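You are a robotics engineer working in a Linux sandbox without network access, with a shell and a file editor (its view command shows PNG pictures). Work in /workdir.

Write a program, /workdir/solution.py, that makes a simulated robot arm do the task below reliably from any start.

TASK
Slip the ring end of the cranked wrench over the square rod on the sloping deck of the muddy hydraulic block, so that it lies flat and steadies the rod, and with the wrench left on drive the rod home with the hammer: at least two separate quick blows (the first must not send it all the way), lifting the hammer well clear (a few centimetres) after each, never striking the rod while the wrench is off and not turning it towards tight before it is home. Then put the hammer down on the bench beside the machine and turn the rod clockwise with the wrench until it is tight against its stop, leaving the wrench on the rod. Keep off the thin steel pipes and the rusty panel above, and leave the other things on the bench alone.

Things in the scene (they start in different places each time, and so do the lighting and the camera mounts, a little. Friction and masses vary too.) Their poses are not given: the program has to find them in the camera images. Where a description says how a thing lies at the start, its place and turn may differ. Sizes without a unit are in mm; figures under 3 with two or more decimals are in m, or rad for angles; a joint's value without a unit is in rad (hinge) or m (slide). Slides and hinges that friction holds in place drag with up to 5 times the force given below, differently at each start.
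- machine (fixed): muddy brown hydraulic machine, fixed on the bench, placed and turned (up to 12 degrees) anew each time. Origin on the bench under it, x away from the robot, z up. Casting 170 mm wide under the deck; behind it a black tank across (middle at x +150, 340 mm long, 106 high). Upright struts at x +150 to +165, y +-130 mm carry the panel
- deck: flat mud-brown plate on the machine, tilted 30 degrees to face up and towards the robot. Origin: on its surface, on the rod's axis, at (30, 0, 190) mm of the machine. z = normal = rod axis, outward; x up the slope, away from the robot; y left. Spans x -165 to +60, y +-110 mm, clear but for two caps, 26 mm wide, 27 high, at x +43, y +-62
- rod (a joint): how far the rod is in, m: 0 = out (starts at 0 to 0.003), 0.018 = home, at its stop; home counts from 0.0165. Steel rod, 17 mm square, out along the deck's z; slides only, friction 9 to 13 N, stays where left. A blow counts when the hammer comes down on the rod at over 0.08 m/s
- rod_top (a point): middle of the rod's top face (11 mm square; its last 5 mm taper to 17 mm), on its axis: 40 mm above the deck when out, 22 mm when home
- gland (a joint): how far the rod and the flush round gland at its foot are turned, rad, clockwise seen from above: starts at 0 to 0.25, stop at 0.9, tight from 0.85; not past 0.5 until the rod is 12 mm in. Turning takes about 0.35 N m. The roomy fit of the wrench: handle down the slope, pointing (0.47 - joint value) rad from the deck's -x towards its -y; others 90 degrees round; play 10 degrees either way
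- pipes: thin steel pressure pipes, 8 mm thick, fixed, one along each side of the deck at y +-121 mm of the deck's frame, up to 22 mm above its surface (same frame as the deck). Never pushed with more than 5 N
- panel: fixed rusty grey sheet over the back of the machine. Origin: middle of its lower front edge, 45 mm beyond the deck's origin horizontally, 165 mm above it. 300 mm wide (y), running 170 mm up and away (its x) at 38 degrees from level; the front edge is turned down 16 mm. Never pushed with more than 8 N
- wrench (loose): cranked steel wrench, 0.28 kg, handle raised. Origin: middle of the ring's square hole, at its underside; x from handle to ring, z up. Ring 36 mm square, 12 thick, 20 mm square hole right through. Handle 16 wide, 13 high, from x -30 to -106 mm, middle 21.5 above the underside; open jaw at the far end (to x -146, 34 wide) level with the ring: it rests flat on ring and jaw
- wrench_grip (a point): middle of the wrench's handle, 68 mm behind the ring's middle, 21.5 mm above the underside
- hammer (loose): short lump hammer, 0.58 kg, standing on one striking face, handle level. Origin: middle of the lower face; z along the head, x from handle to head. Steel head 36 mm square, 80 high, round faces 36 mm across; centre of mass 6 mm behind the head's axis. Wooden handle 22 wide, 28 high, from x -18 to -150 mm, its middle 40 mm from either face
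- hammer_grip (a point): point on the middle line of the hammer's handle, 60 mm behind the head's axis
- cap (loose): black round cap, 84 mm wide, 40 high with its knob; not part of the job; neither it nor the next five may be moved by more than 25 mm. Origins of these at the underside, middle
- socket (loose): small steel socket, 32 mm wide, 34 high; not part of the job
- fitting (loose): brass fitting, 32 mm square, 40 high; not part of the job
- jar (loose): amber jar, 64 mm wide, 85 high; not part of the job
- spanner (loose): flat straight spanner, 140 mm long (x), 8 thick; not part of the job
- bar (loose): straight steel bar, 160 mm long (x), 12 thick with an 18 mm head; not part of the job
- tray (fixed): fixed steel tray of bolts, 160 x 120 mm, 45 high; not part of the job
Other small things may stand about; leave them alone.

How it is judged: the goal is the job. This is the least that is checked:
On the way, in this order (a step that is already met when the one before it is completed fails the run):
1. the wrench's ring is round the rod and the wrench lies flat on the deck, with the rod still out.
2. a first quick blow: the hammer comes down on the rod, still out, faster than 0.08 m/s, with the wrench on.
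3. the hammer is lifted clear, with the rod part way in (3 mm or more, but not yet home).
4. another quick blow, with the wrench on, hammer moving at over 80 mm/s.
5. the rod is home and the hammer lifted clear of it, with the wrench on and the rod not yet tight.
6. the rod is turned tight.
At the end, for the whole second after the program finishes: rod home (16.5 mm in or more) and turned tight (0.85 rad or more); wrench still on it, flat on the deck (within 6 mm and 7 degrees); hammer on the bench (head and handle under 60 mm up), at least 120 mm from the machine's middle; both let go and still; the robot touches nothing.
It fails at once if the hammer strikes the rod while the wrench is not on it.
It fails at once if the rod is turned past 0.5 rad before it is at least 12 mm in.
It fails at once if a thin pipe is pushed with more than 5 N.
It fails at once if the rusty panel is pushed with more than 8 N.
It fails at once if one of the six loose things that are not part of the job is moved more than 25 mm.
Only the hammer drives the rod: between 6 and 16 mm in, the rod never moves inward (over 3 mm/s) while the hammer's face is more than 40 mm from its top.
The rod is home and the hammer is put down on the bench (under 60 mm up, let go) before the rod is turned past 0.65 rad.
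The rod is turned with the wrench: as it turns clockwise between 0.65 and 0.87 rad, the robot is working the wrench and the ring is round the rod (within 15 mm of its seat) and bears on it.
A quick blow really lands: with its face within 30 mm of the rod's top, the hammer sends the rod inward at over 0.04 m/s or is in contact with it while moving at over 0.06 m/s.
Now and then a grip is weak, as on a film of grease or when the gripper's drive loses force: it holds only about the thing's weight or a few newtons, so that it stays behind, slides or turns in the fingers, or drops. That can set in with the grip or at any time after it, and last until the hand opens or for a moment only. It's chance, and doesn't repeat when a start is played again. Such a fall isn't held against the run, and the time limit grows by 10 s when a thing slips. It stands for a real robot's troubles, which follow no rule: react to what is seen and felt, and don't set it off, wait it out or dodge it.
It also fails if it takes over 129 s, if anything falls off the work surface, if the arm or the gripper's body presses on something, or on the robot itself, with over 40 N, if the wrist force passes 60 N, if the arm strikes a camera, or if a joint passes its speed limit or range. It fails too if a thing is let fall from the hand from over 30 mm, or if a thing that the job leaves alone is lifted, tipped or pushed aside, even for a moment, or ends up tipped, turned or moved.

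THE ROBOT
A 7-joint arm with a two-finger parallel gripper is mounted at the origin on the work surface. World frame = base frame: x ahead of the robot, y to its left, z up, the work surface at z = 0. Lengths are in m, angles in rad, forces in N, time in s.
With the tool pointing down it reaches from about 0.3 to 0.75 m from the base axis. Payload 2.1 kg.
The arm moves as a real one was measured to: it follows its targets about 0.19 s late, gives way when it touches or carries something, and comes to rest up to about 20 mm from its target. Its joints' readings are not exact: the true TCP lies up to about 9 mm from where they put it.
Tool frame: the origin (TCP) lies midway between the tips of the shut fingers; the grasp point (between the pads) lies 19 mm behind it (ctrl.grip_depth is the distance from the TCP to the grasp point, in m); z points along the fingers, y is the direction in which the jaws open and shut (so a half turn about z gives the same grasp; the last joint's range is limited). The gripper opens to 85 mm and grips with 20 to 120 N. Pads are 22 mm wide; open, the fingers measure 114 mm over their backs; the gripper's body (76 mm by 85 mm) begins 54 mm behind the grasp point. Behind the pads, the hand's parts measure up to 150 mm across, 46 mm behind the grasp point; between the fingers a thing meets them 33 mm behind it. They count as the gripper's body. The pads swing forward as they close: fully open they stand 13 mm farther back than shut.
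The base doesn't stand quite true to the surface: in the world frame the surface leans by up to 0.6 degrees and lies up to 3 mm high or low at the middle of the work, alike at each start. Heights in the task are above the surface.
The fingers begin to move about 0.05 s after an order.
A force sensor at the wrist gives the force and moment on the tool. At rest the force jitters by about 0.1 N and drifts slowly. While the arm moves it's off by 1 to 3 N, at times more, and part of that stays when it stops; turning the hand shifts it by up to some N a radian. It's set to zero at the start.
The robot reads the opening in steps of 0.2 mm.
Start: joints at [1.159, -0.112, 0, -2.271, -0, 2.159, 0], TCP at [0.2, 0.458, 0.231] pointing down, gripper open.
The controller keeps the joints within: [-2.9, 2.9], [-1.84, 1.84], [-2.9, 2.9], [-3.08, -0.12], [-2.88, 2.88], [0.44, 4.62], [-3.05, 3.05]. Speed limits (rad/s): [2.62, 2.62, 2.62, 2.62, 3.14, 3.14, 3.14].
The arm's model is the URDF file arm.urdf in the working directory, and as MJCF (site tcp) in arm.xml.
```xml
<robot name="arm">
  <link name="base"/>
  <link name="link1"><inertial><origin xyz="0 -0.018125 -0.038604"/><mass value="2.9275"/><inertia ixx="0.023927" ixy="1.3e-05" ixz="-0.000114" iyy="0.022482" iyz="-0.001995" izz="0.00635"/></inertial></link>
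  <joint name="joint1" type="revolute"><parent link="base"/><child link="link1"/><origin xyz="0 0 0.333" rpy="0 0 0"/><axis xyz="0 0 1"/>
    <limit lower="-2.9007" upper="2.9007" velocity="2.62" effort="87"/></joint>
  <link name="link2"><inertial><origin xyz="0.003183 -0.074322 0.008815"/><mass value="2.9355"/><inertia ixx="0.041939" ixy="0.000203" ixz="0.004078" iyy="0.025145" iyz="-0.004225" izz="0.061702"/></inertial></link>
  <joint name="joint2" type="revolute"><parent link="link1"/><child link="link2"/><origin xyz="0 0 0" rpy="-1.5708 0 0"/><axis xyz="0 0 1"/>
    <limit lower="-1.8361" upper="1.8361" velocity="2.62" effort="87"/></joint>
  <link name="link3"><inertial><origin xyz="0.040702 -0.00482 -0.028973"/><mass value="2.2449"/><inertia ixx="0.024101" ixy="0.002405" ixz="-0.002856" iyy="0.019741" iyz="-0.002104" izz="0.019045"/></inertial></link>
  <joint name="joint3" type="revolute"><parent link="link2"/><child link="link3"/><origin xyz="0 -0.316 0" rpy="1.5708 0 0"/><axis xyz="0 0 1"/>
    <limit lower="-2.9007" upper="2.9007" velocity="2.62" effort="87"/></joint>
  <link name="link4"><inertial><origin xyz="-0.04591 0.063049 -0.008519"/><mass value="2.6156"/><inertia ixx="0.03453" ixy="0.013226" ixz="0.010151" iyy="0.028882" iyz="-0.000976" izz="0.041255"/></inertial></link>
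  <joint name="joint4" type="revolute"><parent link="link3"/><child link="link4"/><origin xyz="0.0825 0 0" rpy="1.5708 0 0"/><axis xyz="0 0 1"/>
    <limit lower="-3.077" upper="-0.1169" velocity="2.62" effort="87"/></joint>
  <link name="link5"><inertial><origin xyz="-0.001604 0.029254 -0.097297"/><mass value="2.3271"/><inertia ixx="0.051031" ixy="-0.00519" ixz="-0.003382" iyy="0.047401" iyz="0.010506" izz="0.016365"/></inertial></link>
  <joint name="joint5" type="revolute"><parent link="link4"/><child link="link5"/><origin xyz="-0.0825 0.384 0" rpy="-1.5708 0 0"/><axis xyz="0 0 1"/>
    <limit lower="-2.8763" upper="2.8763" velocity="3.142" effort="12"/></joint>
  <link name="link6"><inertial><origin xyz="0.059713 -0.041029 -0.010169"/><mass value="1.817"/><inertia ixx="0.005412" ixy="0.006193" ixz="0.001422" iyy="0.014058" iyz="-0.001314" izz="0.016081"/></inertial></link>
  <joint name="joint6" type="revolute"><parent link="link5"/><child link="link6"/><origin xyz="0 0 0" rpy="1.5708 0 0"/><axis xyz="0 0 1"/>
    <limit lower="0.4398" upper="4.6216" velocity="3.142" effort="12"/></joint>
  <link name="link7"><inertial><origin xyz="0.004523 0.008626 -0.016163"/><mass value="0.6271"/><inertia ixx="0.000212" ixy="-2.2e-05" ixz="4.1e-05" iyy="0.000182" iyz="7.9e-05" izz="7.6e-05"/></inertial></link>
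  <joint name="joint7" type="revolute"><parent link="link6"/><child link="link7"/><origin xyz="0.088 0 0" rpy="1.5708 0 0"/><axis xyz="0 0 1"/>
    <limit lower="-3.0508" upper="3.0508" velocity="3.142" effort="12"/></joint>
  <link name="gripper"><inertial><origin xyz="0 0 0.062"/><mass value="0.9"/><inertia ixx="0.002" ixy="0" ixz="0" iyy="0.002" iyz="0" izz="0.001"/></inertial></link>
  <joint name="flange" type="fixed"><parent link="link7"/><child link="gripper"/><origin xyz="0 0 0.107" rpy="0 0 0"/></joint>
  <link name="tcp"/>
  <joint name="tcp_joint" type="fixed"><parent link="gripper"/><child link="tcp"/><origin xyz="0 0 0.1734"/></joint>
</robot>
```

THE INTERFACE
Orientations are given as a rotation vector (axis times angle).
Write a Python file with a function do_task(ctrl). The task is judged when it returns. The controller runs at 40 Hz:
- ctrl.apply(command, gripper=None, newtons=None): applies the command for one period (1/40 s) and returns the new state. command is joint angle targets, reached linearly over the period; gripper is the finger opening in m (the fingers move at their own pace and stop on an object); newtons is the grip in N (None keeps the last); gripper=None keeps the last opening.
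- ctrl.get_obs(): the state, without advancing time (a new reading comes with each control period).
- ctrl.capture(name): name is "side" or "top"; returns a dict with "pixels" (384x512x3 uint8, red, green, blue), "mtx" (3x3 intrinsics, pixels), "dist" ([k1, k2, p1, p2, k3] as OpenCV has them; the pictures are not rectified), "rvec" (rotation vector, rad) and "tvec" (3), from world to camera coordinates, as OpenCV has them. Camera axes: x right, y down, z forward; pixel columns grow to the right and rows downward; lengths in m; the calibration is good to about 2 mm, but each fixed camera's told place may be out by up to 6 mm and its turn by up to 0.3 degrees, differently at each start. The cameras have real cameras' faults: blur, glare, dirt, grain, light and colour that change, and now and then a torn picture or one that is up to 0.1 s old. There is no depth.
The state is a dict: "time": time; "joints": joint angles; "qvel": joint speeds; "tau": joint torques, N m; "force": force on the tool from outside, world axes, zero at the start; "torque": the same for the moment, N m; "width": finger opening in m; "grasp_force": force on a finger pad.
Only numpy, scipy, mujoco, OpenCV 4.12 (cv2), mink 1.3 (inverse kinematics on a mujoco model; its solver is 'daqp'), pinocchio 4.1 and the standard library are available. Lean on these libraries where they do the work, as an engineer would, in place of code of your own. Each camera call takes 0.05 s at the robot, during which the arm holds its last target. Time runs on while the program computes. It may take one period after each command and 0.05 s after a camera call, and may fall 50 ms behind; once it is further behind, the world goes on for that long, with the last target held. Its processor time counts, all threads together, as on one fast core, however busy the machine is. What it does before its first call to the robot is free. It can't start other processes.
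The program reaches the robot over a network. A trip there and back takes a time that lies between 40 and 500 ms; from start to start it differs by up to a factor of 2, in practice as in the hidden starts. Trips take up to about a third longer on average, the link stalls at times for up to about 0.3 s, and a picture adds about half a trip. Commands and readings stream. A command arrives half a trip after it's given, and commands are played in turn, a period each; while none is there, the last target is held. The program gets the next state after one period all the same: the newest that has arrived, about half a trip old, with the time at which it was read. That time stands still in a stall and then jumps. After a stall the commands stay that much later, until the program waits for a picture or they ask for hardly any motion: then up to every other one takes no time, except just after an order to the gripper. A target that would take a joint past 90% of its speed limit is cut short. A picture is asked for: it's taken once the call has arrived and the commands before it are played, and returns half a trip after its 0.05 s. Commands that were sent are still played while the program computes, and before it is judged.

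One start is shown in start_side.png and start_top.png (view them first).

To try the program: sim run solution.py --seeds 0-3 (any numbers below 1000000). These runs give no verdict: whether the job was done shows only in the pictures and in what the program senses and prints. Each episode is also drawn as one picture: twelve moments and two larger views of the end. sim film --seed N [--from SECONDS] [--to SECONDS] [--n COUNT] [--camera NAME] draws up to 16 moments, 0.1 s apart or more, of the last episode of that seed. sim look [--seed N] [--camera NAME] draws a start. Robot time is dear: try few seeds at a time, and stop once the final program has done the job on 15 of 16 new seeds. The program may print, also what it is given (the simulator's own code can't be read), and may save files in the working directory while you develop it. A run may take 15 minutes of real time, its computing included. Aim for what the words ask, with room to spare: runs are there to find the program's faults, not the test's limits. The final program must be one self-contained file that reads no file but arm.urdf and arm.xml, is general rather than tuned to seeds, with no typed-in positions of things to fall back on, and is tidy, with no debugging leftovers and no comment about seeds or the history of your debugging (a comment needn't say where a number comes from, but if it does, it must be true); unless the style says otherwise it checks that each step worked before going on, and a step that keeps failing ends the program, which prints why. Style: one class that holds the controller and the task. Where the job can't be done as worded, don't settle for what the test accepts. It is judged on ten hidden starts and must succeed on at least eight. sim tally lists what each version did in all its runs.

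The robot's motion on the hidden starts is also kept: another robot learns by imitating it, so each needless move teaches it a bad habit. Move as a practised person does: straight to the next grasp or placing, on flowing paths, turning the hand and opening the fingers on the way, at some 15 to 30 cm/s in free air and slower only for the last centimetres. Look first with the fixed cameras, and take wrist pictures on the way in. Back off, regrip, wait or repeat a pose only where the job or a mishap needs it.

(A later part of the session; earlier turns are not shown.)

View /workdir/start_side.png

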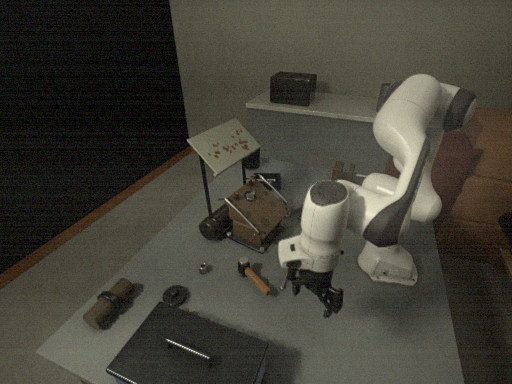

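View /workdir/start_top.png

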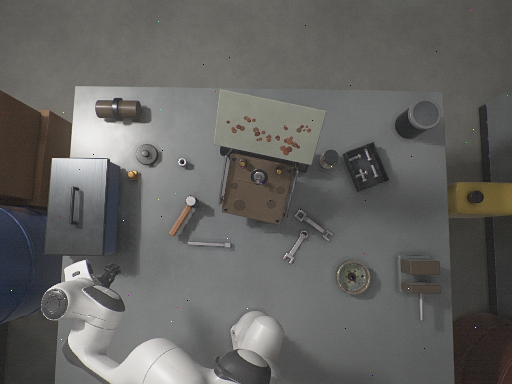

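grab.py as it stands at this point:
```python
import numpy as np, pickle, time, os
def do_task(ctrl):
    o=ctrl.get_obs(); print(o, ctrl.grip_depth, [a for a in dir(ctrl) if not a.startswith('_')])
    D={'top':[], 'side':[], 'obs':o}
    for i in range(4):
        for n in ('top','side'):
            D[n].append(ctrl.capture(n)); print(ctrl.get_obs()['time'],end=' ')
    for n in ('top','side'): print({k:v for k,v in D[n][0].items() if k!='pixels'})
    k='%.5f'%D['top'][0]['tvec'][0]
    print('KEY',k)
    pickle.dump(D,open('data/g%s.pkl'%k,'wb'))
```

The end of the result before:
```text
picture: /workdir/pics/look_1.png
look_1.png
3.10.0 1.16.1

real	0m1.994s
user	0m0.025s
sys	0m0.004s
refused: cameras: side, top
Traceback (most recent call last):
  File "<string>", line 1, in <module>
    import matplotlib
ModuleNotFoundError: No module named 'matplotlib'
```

```bash
cd /workdir; cat > v1.py <<'E'
import pickle,glob,cv2,numpy as np
rows=[]
for f in sorted(glob.glob('data/g*.pkl')):
    D=pickle.load(open(f,'rb'))
    for n in ('top','side'):
        c=D[n][0];R=cv2.Rodrigues(c['rvec'])[0];print(f,n,-R.T@c['tvec'])
    t=D['top'][0]['pixels'][120:300,150:370]; s=D['side'][0]['pixels'][140:320,160:380]
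    rows.append(cv2.resize(np.hstack([t,s])[...,::-1],None,fx=4,fy=4,interpolation=cv2.INTER_CUBIC))
cv2.imwrite('a.png',np.vstack(rows[:2]));cv2.imwrite('b.png',np.vstack(rows[2:]))
E
python v1.py
```

View /workdir/a.png

View /workdir/b.png

View /workdir/pics/look_1.png

```text
data/g-0.00287.pkl top [ 0.33500868 -0.01620515  1.44822215]
data/g-0.00287.pkl side [0.15561465 0.93601954 0.83884882]
data/g-0.01363.pkl top [ 0.35948693 -0.01605231  1.45436625]
data/g-0.01363.pkl side [0.13555202 0.94555432 0.82519457]
data/g-0.02555.pkl top [ 0.35244942 -0.0267633   1.42710145]
data/g-0.02555.pkl side [0.15600331 0.92170048 0.82441943]
data/g-0.03983.pkl top [3.46454478e-01 7.46545735e-04 1.45350771e+00]
data/g-0.03983.pkl side [0.15195547 0.93993594 0.86061958]
```

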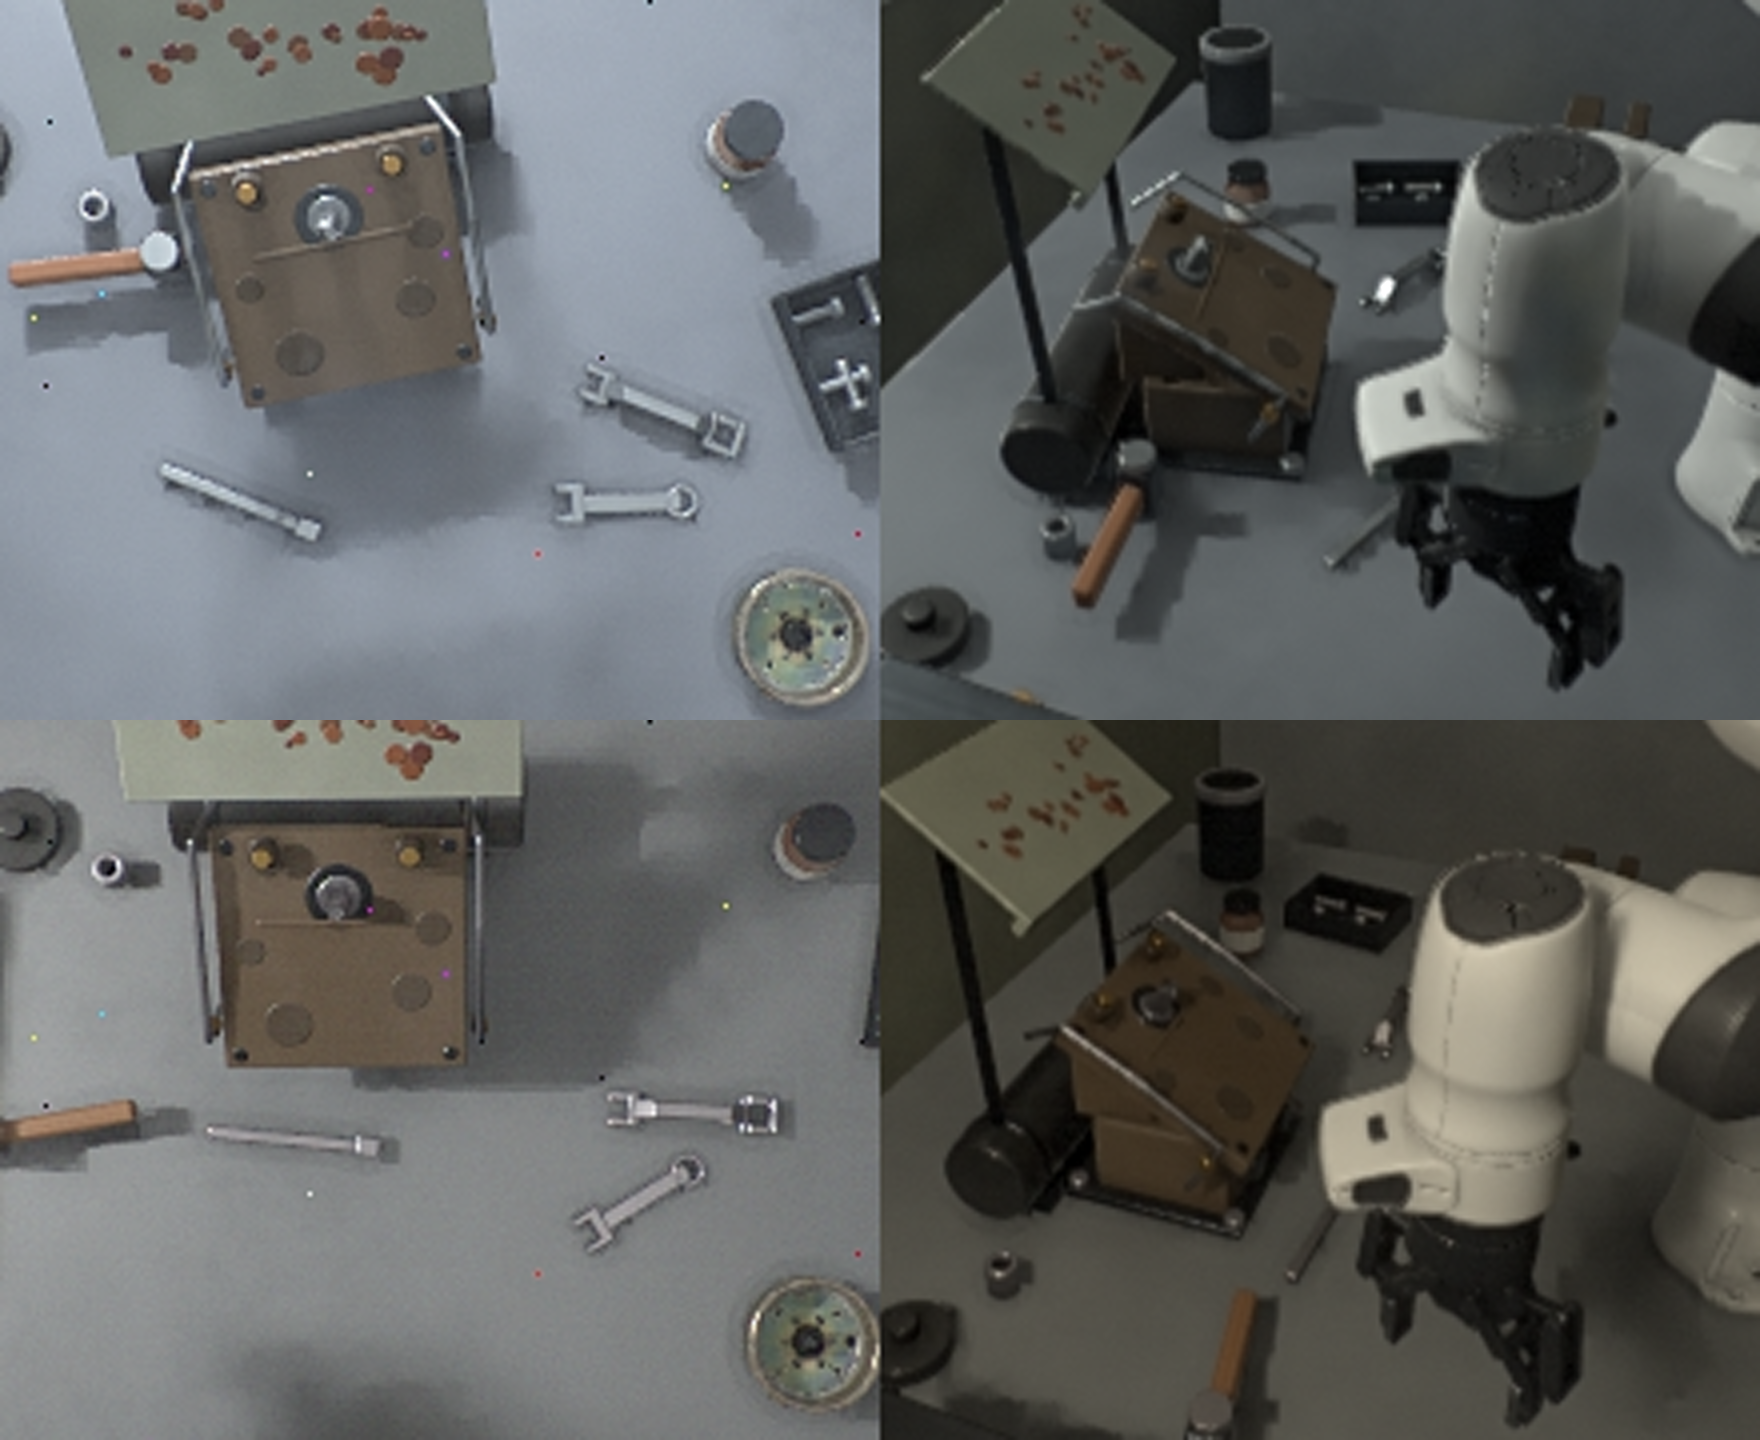

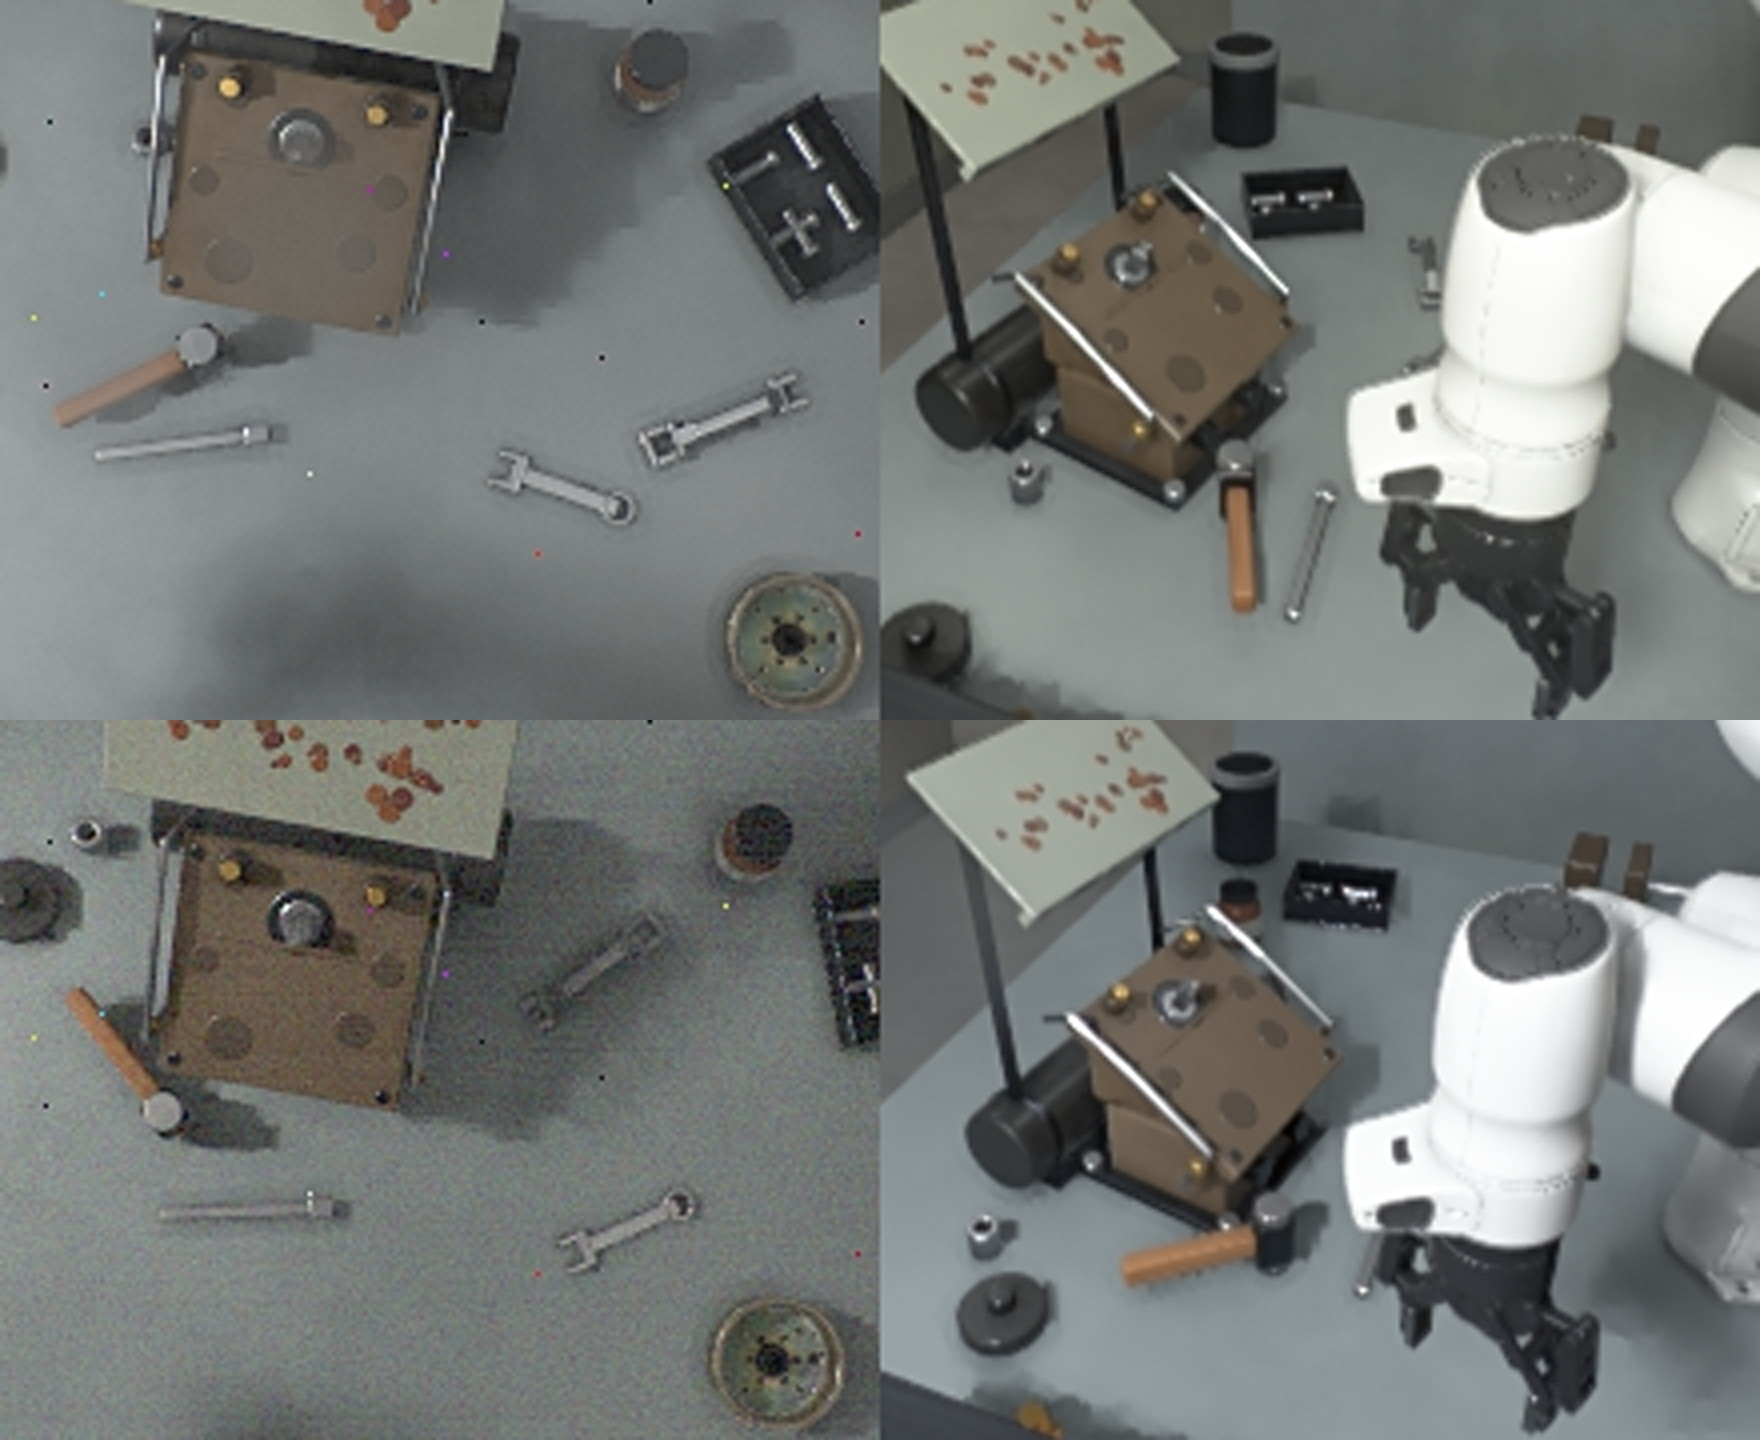

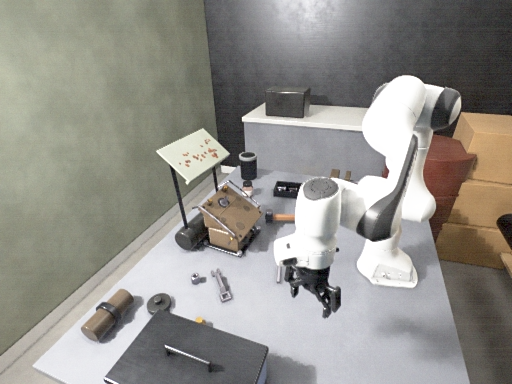

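```bash
cd /workdir; cat > grab.py <<'E'
import numpy as np, pickle, time, os
def do_task(ctrl):
    o=ctrl.get_obs()
    D={'top':[], 'side':[], 'obs':o}
    for n in ('top','side','top','top'):
        D[n].append(ctrl.capture(n))
    k='%.5f'%D['top'][0]['tvec'][0]
    print('KEY',k, ctrl.get_obs()['time'])
    pickle.dump(D,open('data/g%s.pkl'%k,'wb'))
E
mv data/g-0.02555.pkl data/s0.pkl; mv data/g-0.00287.pkl data/s1.pkl; mv data/g-0.03983.pkl data/s2.pkl; mv data/g-0.01363.pkl data/s3.pkl
sim run grab.py --seeds 4-39 > g.log; python - <<'E'
import re,os
t=open('g.log').read()
for s,k,T in re.findall(r'seed (\d+):.*?KEY (\S+) (\S+)',t,re.S):
    os.rename(f'data/g{k}.pkl',f'data/s{s}.pkl'); print(s,T,end='; ')
import pickle,cv2,numpy as np
for b in range(2):
    ims=[]
    for s in range(b*20,b*20+20):
        D=pickle.load(open(f'data/s{s}.pkl','rb'))
        im=cv2.resize(D['top'][0]['pixels'][90:320,110:410,::-1],None,fx=1.6,fy=1.6,interpolation=cv2.INTER_CUBIC)
        cv2.putText(im,str(s),(5,20),0,.7,(0,255,255),2);ims.append(im)
    cv2.imwrite('ab'[b]+'.png',np.vstack([np.hstack(ims[i:i+4]) for i in range(0,20,4)]))
E
```

View /workdir/a.png

View /workdir/b.png

```text
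4 2.3583; 5 1.9333; 6 1.975; 7 2.3583; 8 1.8333; 9 2.0083; 10 2.4417; 11 2.0667; 12 1.3833; 13 1.4917; 14 2.35; 15 2.5; 16 1.7917; 17 1.6833; 18 1.7; 19 1.3833; 20 1.6417; 21 2.475; 22 1.9167; 23 2.4167; 24 1.55; 25 1.475; 26 1.55; 27 2.1833; 28 1.3833; 29 1.9; 30 1.425; 31 1.5583; 32 2.4333; 33 2.0083; 34 1.725; 35 1.8667; 36 1.4; 37 1.575; 38 1.5667; 39 1.5;
```

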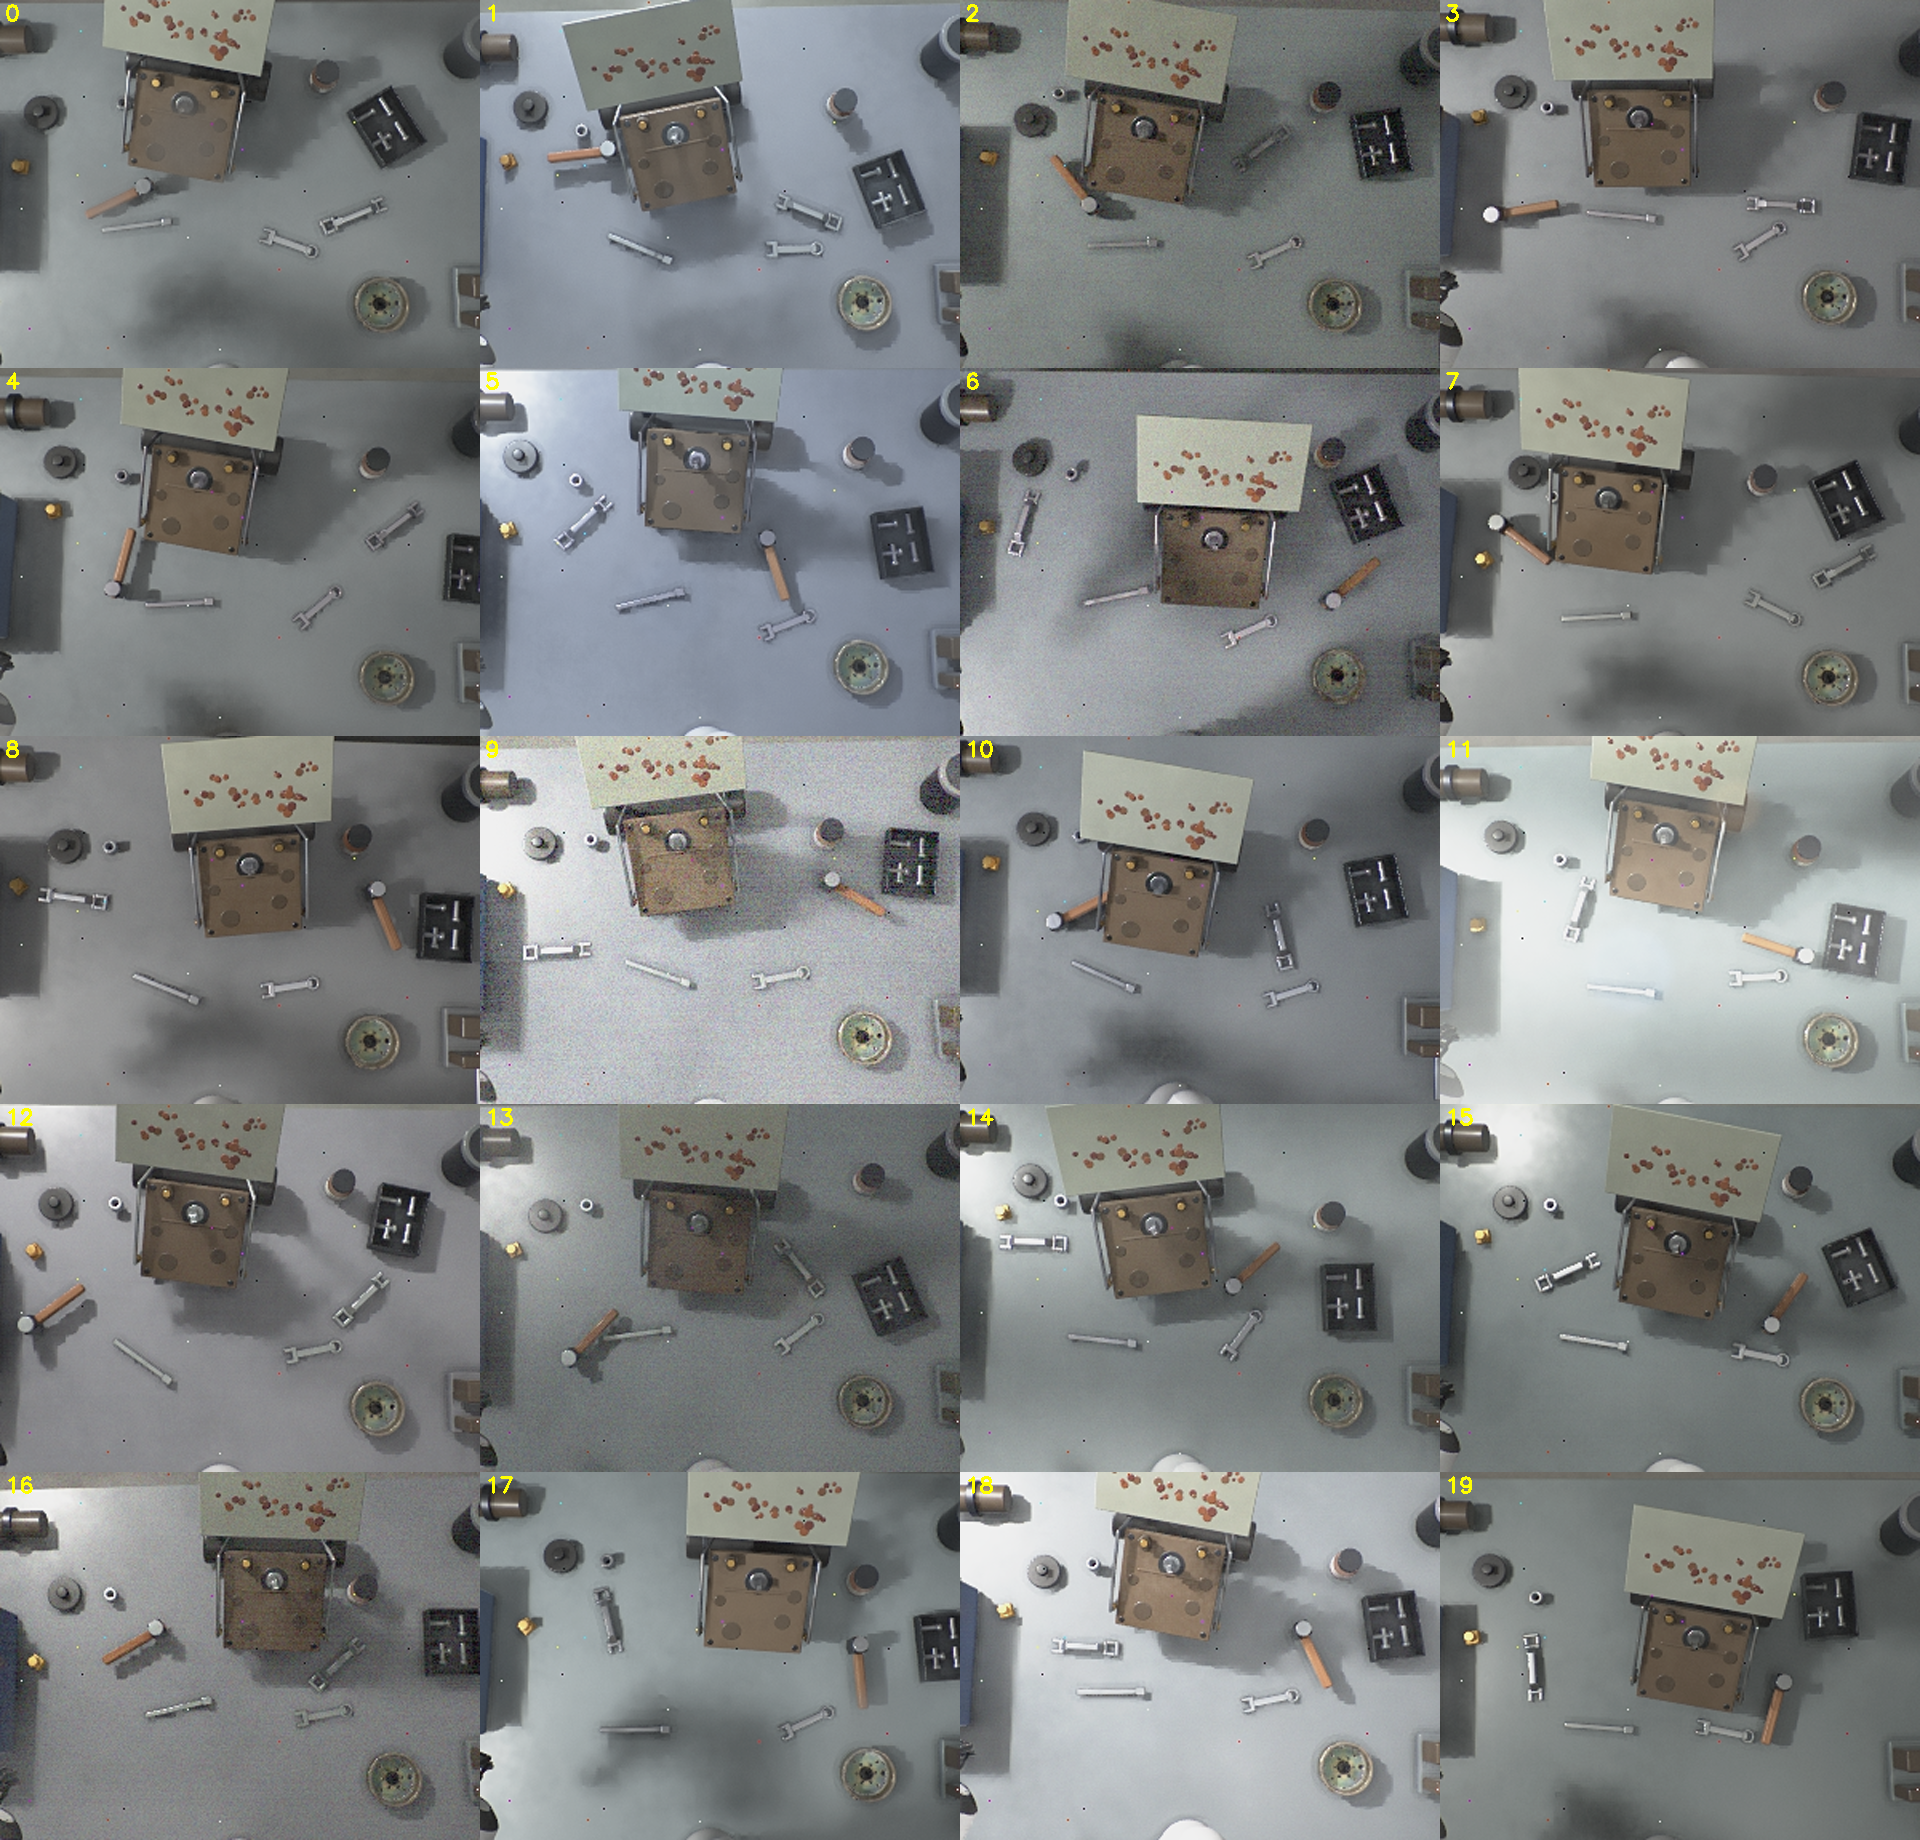

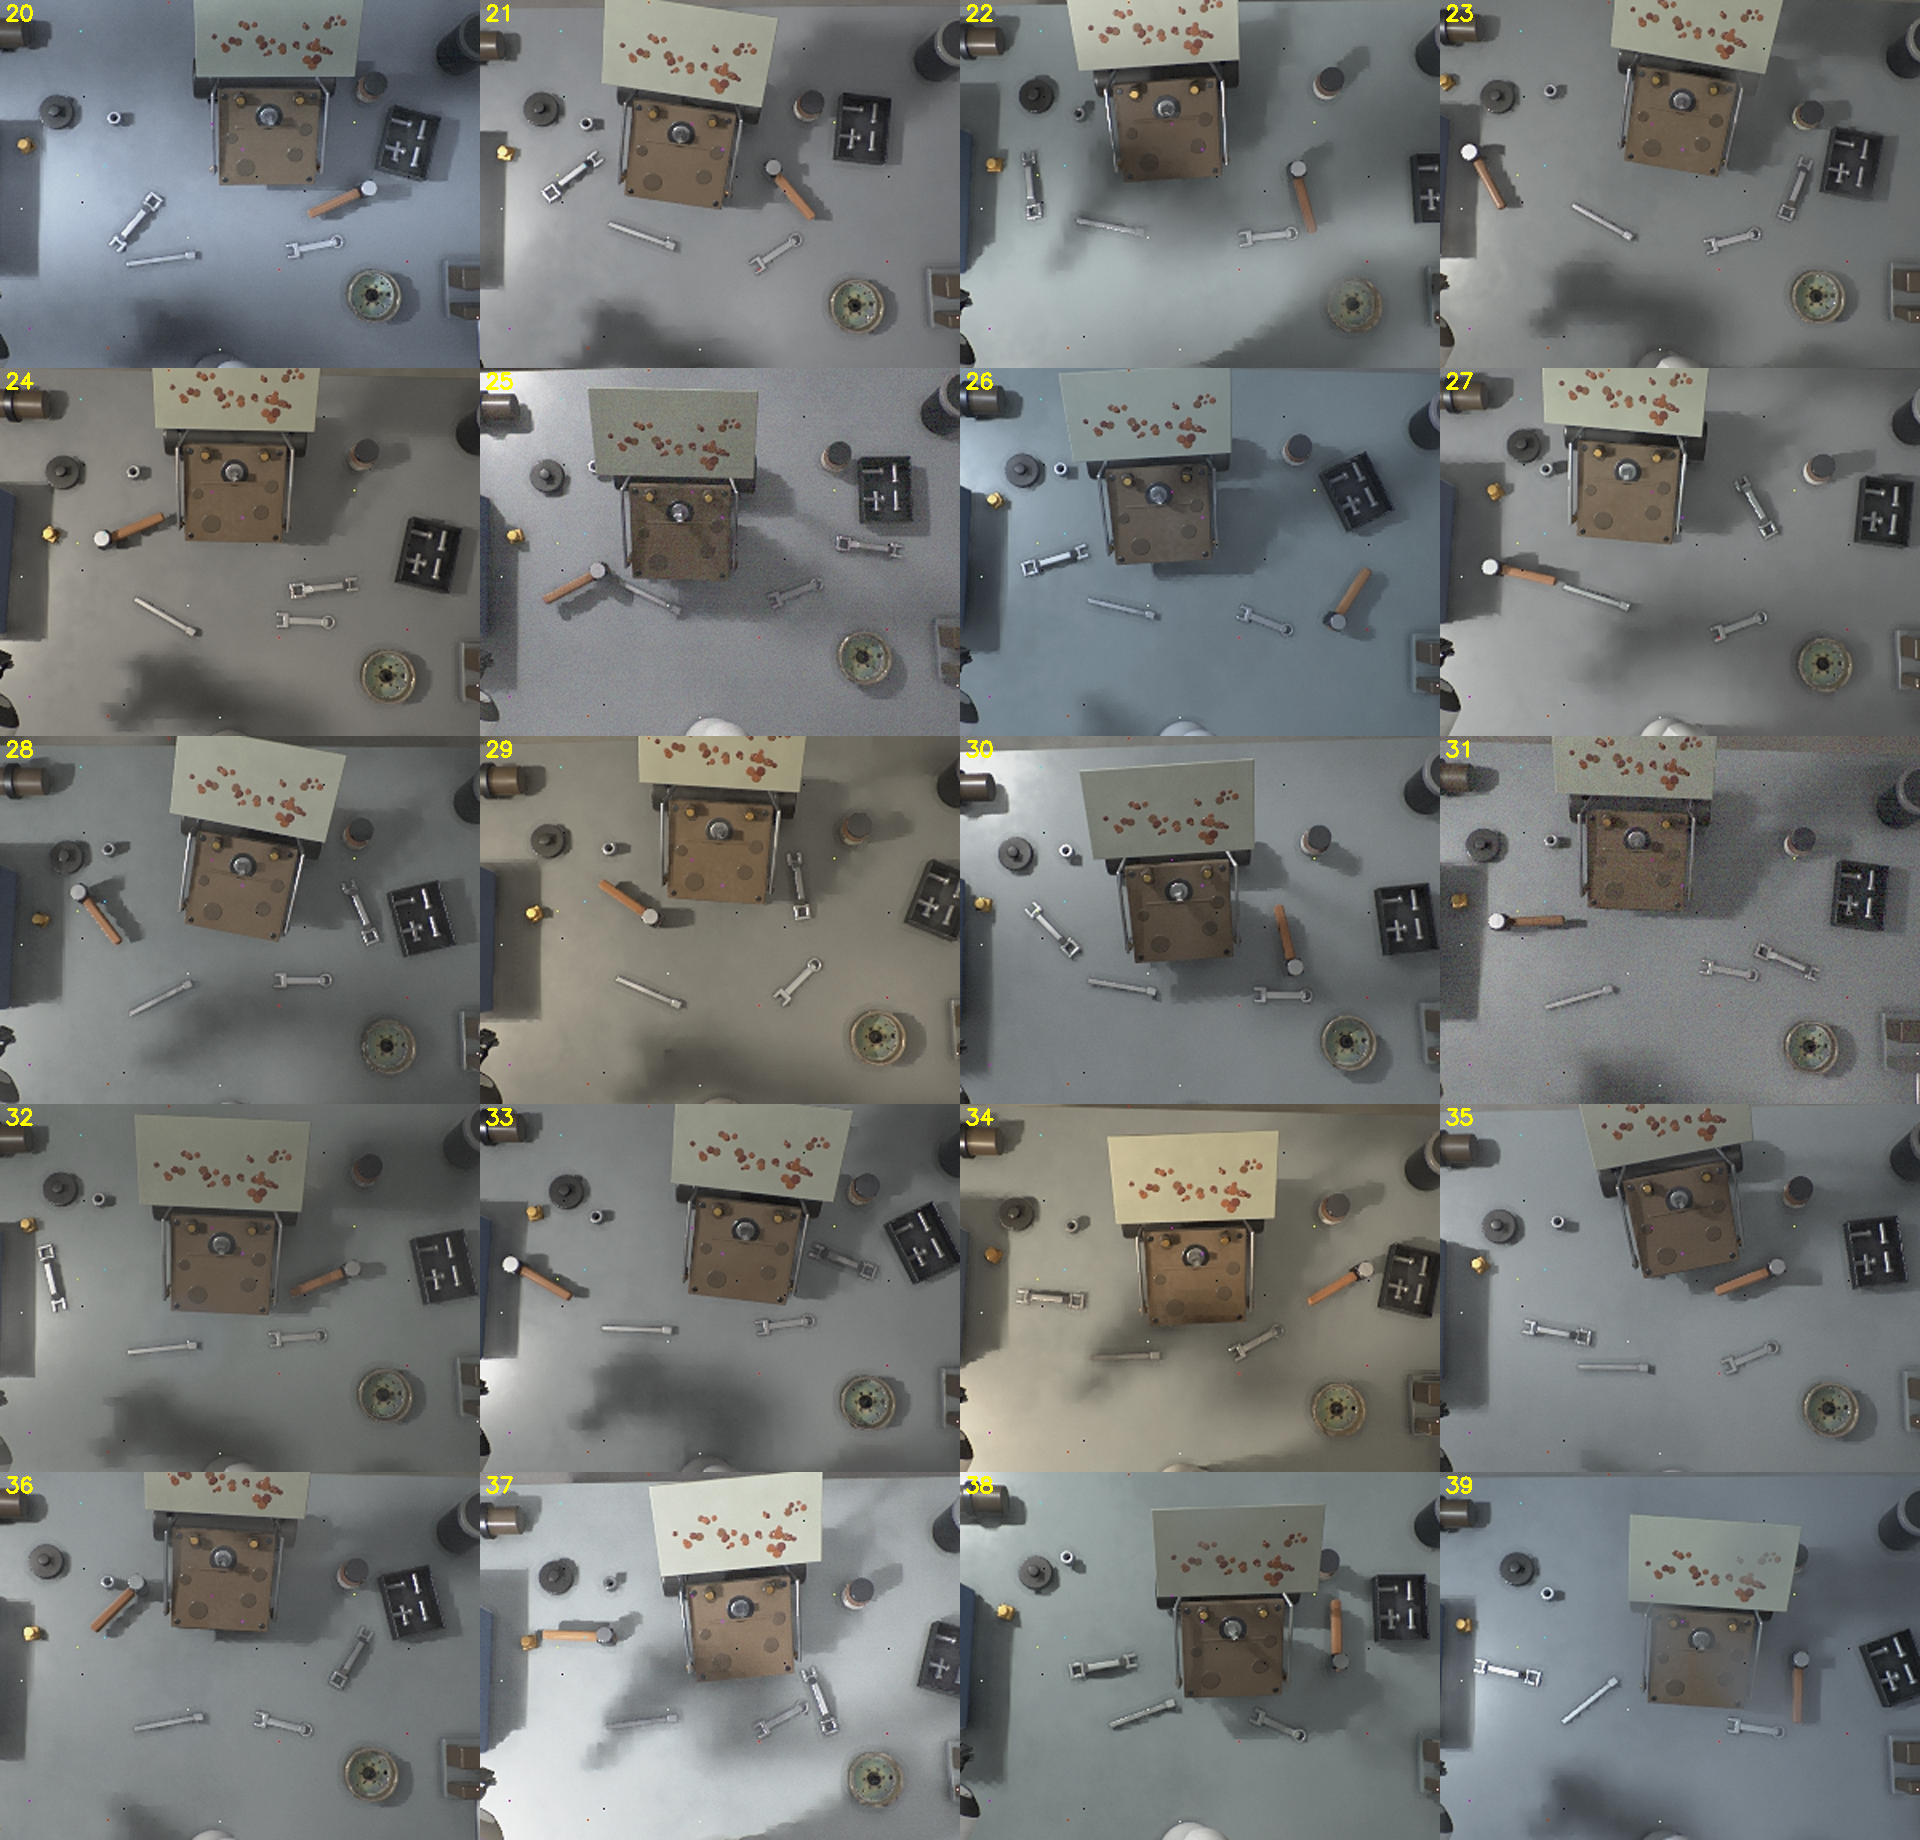

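```bash
cd /workdir; cat > exp1.py <<'E'
import numpy as np, pickle, mujoco, mink
from scipy.spatial.transform import Rotation as Ro, Slerp
m=mujoco.MjModel.from_xml_path('arm.xml'); cfg=mink.Configuration(m)
task=mink.FrameTask('tcp','site',1.0,0.3,lm_damping=1e-3); post=mink.PostureTask(m,[0,0,1e-2,0,0,0,0]); post.set_target(np.zeros(7))
def fk(q):
    cfg.update(q); T=cfg.get_transform_frame_to_world('tcp','site').as_matrix(); return T[:3,3],T[:3,:3]
def ik(p,R,q):
    cfg.update(q); task.set_target(mink.SE3.from_rotation_and_translation(mink.SO3.from_matrix(R),p))
    for i in range(3): cfg.integrate_inplace(mink.solve_ik(cfg,[task,post],1,'daqp',1e-6),1)
    return cfg.q.copy()
def do_task(ctrl):
    L=[]; o=ctrl.get_obs(); q=o['joints'].copy(); p,R=fk(q); print(p,R)
    def mv(p1,R1,T,hold=1.2,g=None):
        nonlocal p,R,q
        p1=np.array(p1); sl=Slerp([0,1],Ro.from_matrix([R,R1])); n=int(T*40)
        for i in range(1,n+int(hold*40)+1):
            u=min(1,i/n); s=min(1,u**3*(10-15*u+6*u*u))
            q=ik(p+(p1-p)*s,sl(s).as_matrix(),q); o=ctrl.apply(q,g); L.append((q,o))
        p,R=p1,R1; print(np.round(1000*(fk(o['joints'])[0]-p),1),np.round(o['joints']-q,4),np.round(o['force'],2),np.round(o['torque'],3))
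    D=np.diag([1.,-1,-1]); rz=lambda a:Ro.from_euler('z',a).as_matrix(); tl=Ro.from_euler('y',-np.pi/6).as_matrix()
    mv([.42,.28,.16],rz(.5)@D,1.8)
    mv([.42,.28,.12],rz(.5)@D,1,g=0.03)
    mv([.38,.25,.36],rz(.5)@D,1.5,.3)
    Rd=tl@rz(.35)@D; n=tl[:,2]; c=np.array([.45,0,.34])
    mv(c,Rd,2)
    mv(c+[0,.01,0],Rd,1); mv(c+[0,-.02,0],Rd,2); mv(c+tl[:,0]*.02,Rd,2);mv(c,Rd,1)
    mv(c+n*.06,Rd,.6,.5);mv(c,Rd,.4,.5,g=0.0);mv(c+n*.06,Rd,.4,.5)
    mv([.38,-.28,.36],rz(-2)@D,2.5,.5); mv([.40,-.28,.16],rz(-2)@D,1.5,g=.085); mv([.40,-.28,.2],rz(1)@D,2.5)
    pickle.dump(L,open('data/e1_%.5f.pkl'%ctrl.capture('top')['tvec'][0],'wb'))
E
sim run exp1.py --seeds 0,2; ls data/e1* pics
```

```text
seed 0: ran (35.18 s)
  peaks (forces smoothed over 0.04 s; joint_speed as a share of its limit): {'wrist_N': 1.74, 'joint_speed': 0.65}
  printed:
    [0.19988048 0.45767081 0.22974459] [[ 4.00275240e-01  9.16394030e-01 -1.30921702e-03]
     [ 9.16389143e-01 -4.00277381e-01 -2.99262365e-03]
     [-3.26647241e-03 -1.87911824e-06 -9.99994665e-01]]
    [-6.3 -5.6 -2.9] [ 0.0178 -0.0109 -0.0203 -0.0193  0.     -0.0027 -0.0233] [ 0.6  -0.32 -0.24] [ 0.023 -0.04  -0.003]
    [-1.3 -2.8 -1.9] [ 0.0178  0.0053 -0.0202  0.0051  0.0001 -0.0148 -0.0232] [ 0.49 -0.25 -0.05] [ 0.026 -0.038 -0.003]
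    [  5.9   5.8 -28.9] [ 0.0226  0.0216 -0.0201 -0.0565  0.      0.0914 -0.0171] [ 0.32 -0.82  0.51] [-0.011 -0.    -0.001]
    [ 0.9  2.1 -5.6] [ 0.025   0.0237 -0.0202  0.0147 -0.0235 -0.0169  0.0358] [ 0.68 -0.36  0.35] [ 0.025  0.602 -0.011]
    [ 0.9 -4.  -5.5] [ 0.0017  0.0231 -0.0135  0.0142 -0.0003 -0.0168 -0.0065] [ 0.44 -0.24  0.37] [ 0.02   0.6   -0.009]
    [ 0.6  3.5 -5.6] [ 0.0223  0.0215 -0.0135  0.0128 -0.0224 -0.0162  0.0378] [ 0.48 -0.31  0.47] [ 0.024  0.599 -0.007]
    [-7.9 -2.8 -7.4] [-0.0007 -0.0169 -0.0131 -0.0236  0.0239 -0.005  -0.0394] [ 0.38 -0.41  0.64] [ 0.005  0.623 -0.004]
    [ 1.8 -2.5 -5.4] [-0.0007  0.024  -0.013   0.0126  0.0239 -0.0099 -0.0394] [ 0.67 -0.46  0.53] [ 0.016  0.603 -0.007]
    [ 5.9 -1.3 -8.4] [-0.0007  0.0197 -0.013  -0.0142  0.0239  0.0394 -0.0384] [0.21 0.27 2.97] [ 0.002  0.618 -0.01 ]
    [-20.   -1.5  29.3] [-0.0007 -0.0991 -0.013   0.0162  0.0239 -0.1113 -0.0371] [1.45 0.57 0.53] [ 0.005  0.616 -0.005]
    [ 14.1  -1.6 -24.9] [-0.0007  0.0679 -0.013  -0.021   0.0239  0.0783 -0.0371] [-1.67  0.01  1.49] [ 0.004  0.584 -0.01 ]
    [-2.5  1.3 -8.1] [ 0.0229 -0.0261 -0.014  -0.0512 -0.0201  0.0475 -0.0404] [-0.77 -2.57  0.17] [-0.061 -0.079 -0.018]
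    [-6.3 -3.9 -3.3] [ 0.0022  0.0087 -0.0126  0.0051 -0.0131 -0.0139 -0.0224] [-0.4  -1.84  0.24] [-0.073 -0.116 -0.016]
    [ -1.5  -4.  -11.4] [ 0.0058  0.0171 -0.0104 -0.0141 -0.0131  0.0355  0.0238] [ 0.27 -0.03  0.18] [ 0.005  0.013 -0.005]
seed 2: ran (34.97 s)
  peaks (forces smoothed over 0.04 s; joint_speed as a share of its limit): {'wrist_N': 1.74, 'joint_speed': 0.65}
  printed:
    [0.19987246 0.45770106 0.22973819] [[ 4.00184459e-01  9.16433740e-01 -1.26473788e-03]
     [ 9.16429041e-01 -4.00186457e-01 -2.93456940e-03]
     [-3.19546938e-03  1.53265417e-05 -9.99994894e-01]]
    [-6.3 -5.6 -2.8] [ 0.0178 -0.011  -0.0202 -0.0193 -0.     -0.0028 -0.0233] [-0.32 -0.18 -0.02] [ 0.038 -0.02   0.001]
    [-1.3 -2.7 -1.8] [ 0.0178  0.0053 -0.0202  0.0054  0.     -0.0151 -0.0232] [-0.01 -0.2   0.14] [ 0.041 -0.02  -0.006]
    [ 2.   3.  -9.4] [ 0.0224 -0.0007 -0.0202 -0.028  -0.      0.0421 -0.0171] [ 0.1  -0.39  1.44] [-0.006  0.019  0.001]
    [ 0.9  2.1 -5.5] [ 0.0249  0.0237 -0.0202  0.0147 -0.0234 -0.0169  0.0356] [-0.32 -0.09  0.15] [0.028 0.623 0.003]
    [ 0.9 -4.  -5.5] [ 0.0017  0.0231 -0.0135  0.0143 -0.0003 -0.0167 -0.0066] [-0.28 -0.38  0.15] [ 0.027  0.621 -0.008]
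    [ 0.6  3.5 -5.5] [ 0.0223  0.0214 -0.0135  0.0128 -0.0223 -0.0162  0.0378] [-0.08  0.02  0.19] [ 0.03   0.631 -0.004]
    [-7.9 -2.8 -7.4] [-0.0007 -0.0169 -0.013  -0.0236  0.0239 -0.0051 -0.0395] [-0.28 -0.27  0.09] [ 0.012  0.639 -0.005]
    [ 1.8 -2.6 -5.4] [-0.0007  0.0241 -0.013   0.0127  0.0239 -0.0099 -0.0394] [-0.25 -0.21  0.02] [ 0.008  0.625 -0.005]
    [ 2.6 -1.1 -4.1] [-0.0007  0.0027 -0.013  -0.0149  0.0239  0.028  -0.0379] [-0.2  -0.63  0.46] [0.005 0.677 0.002]
    [-5.7 -2.3 -6.2] [-0.0007 -0.0047 -0.013  -0.0077  0.0239 -0.0175 -0.0371] [-0.02 -1.05 -0.77] [ 0.005  0.631 -0.001]
    [ 3.6 -1.1 -2.9] [-0.0007  0.0064 -0.013  -0.0099  0.0239  0.0265 -0.0371] [-0.68 -0.    1.88] [0.005 0.667 0.001]
    [-1.8 -1.3 -7.8] [ 0.0177 -0.0134 -0.0141 -0.0363 -0.0166  0.0378 -0.0194] [-0.88 -0.32  0.43] [ 0.015 -0.093  0.005]
    [-6.3 -3.9 -3.2] [ 0.0022  0.0086 -0.0126  0.0052 -0.0131 -0.0139 -0.0224] [-0.36  0.22  0.18] [-0.012 -0.129 -0.006]
    [ -1.4  -3.9 -11.3] [ 0.006   0.017  -0.0103 -0.0141 -0.0131  0.0355  0.024 ] [-0.13 -0.    0.13] [0.002 0.015 0.003]
seed 0 drawn, picture: /workdir/pics/film_42_0.png
seed 2 drawn, picture: /workdir/pics/film_42_2.png
2 run
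data/e1_-0.02555.pkl
data/e1_-0.03983.pkl

pics:
film_42_0.png
film_42_2.png
look_1.png
```

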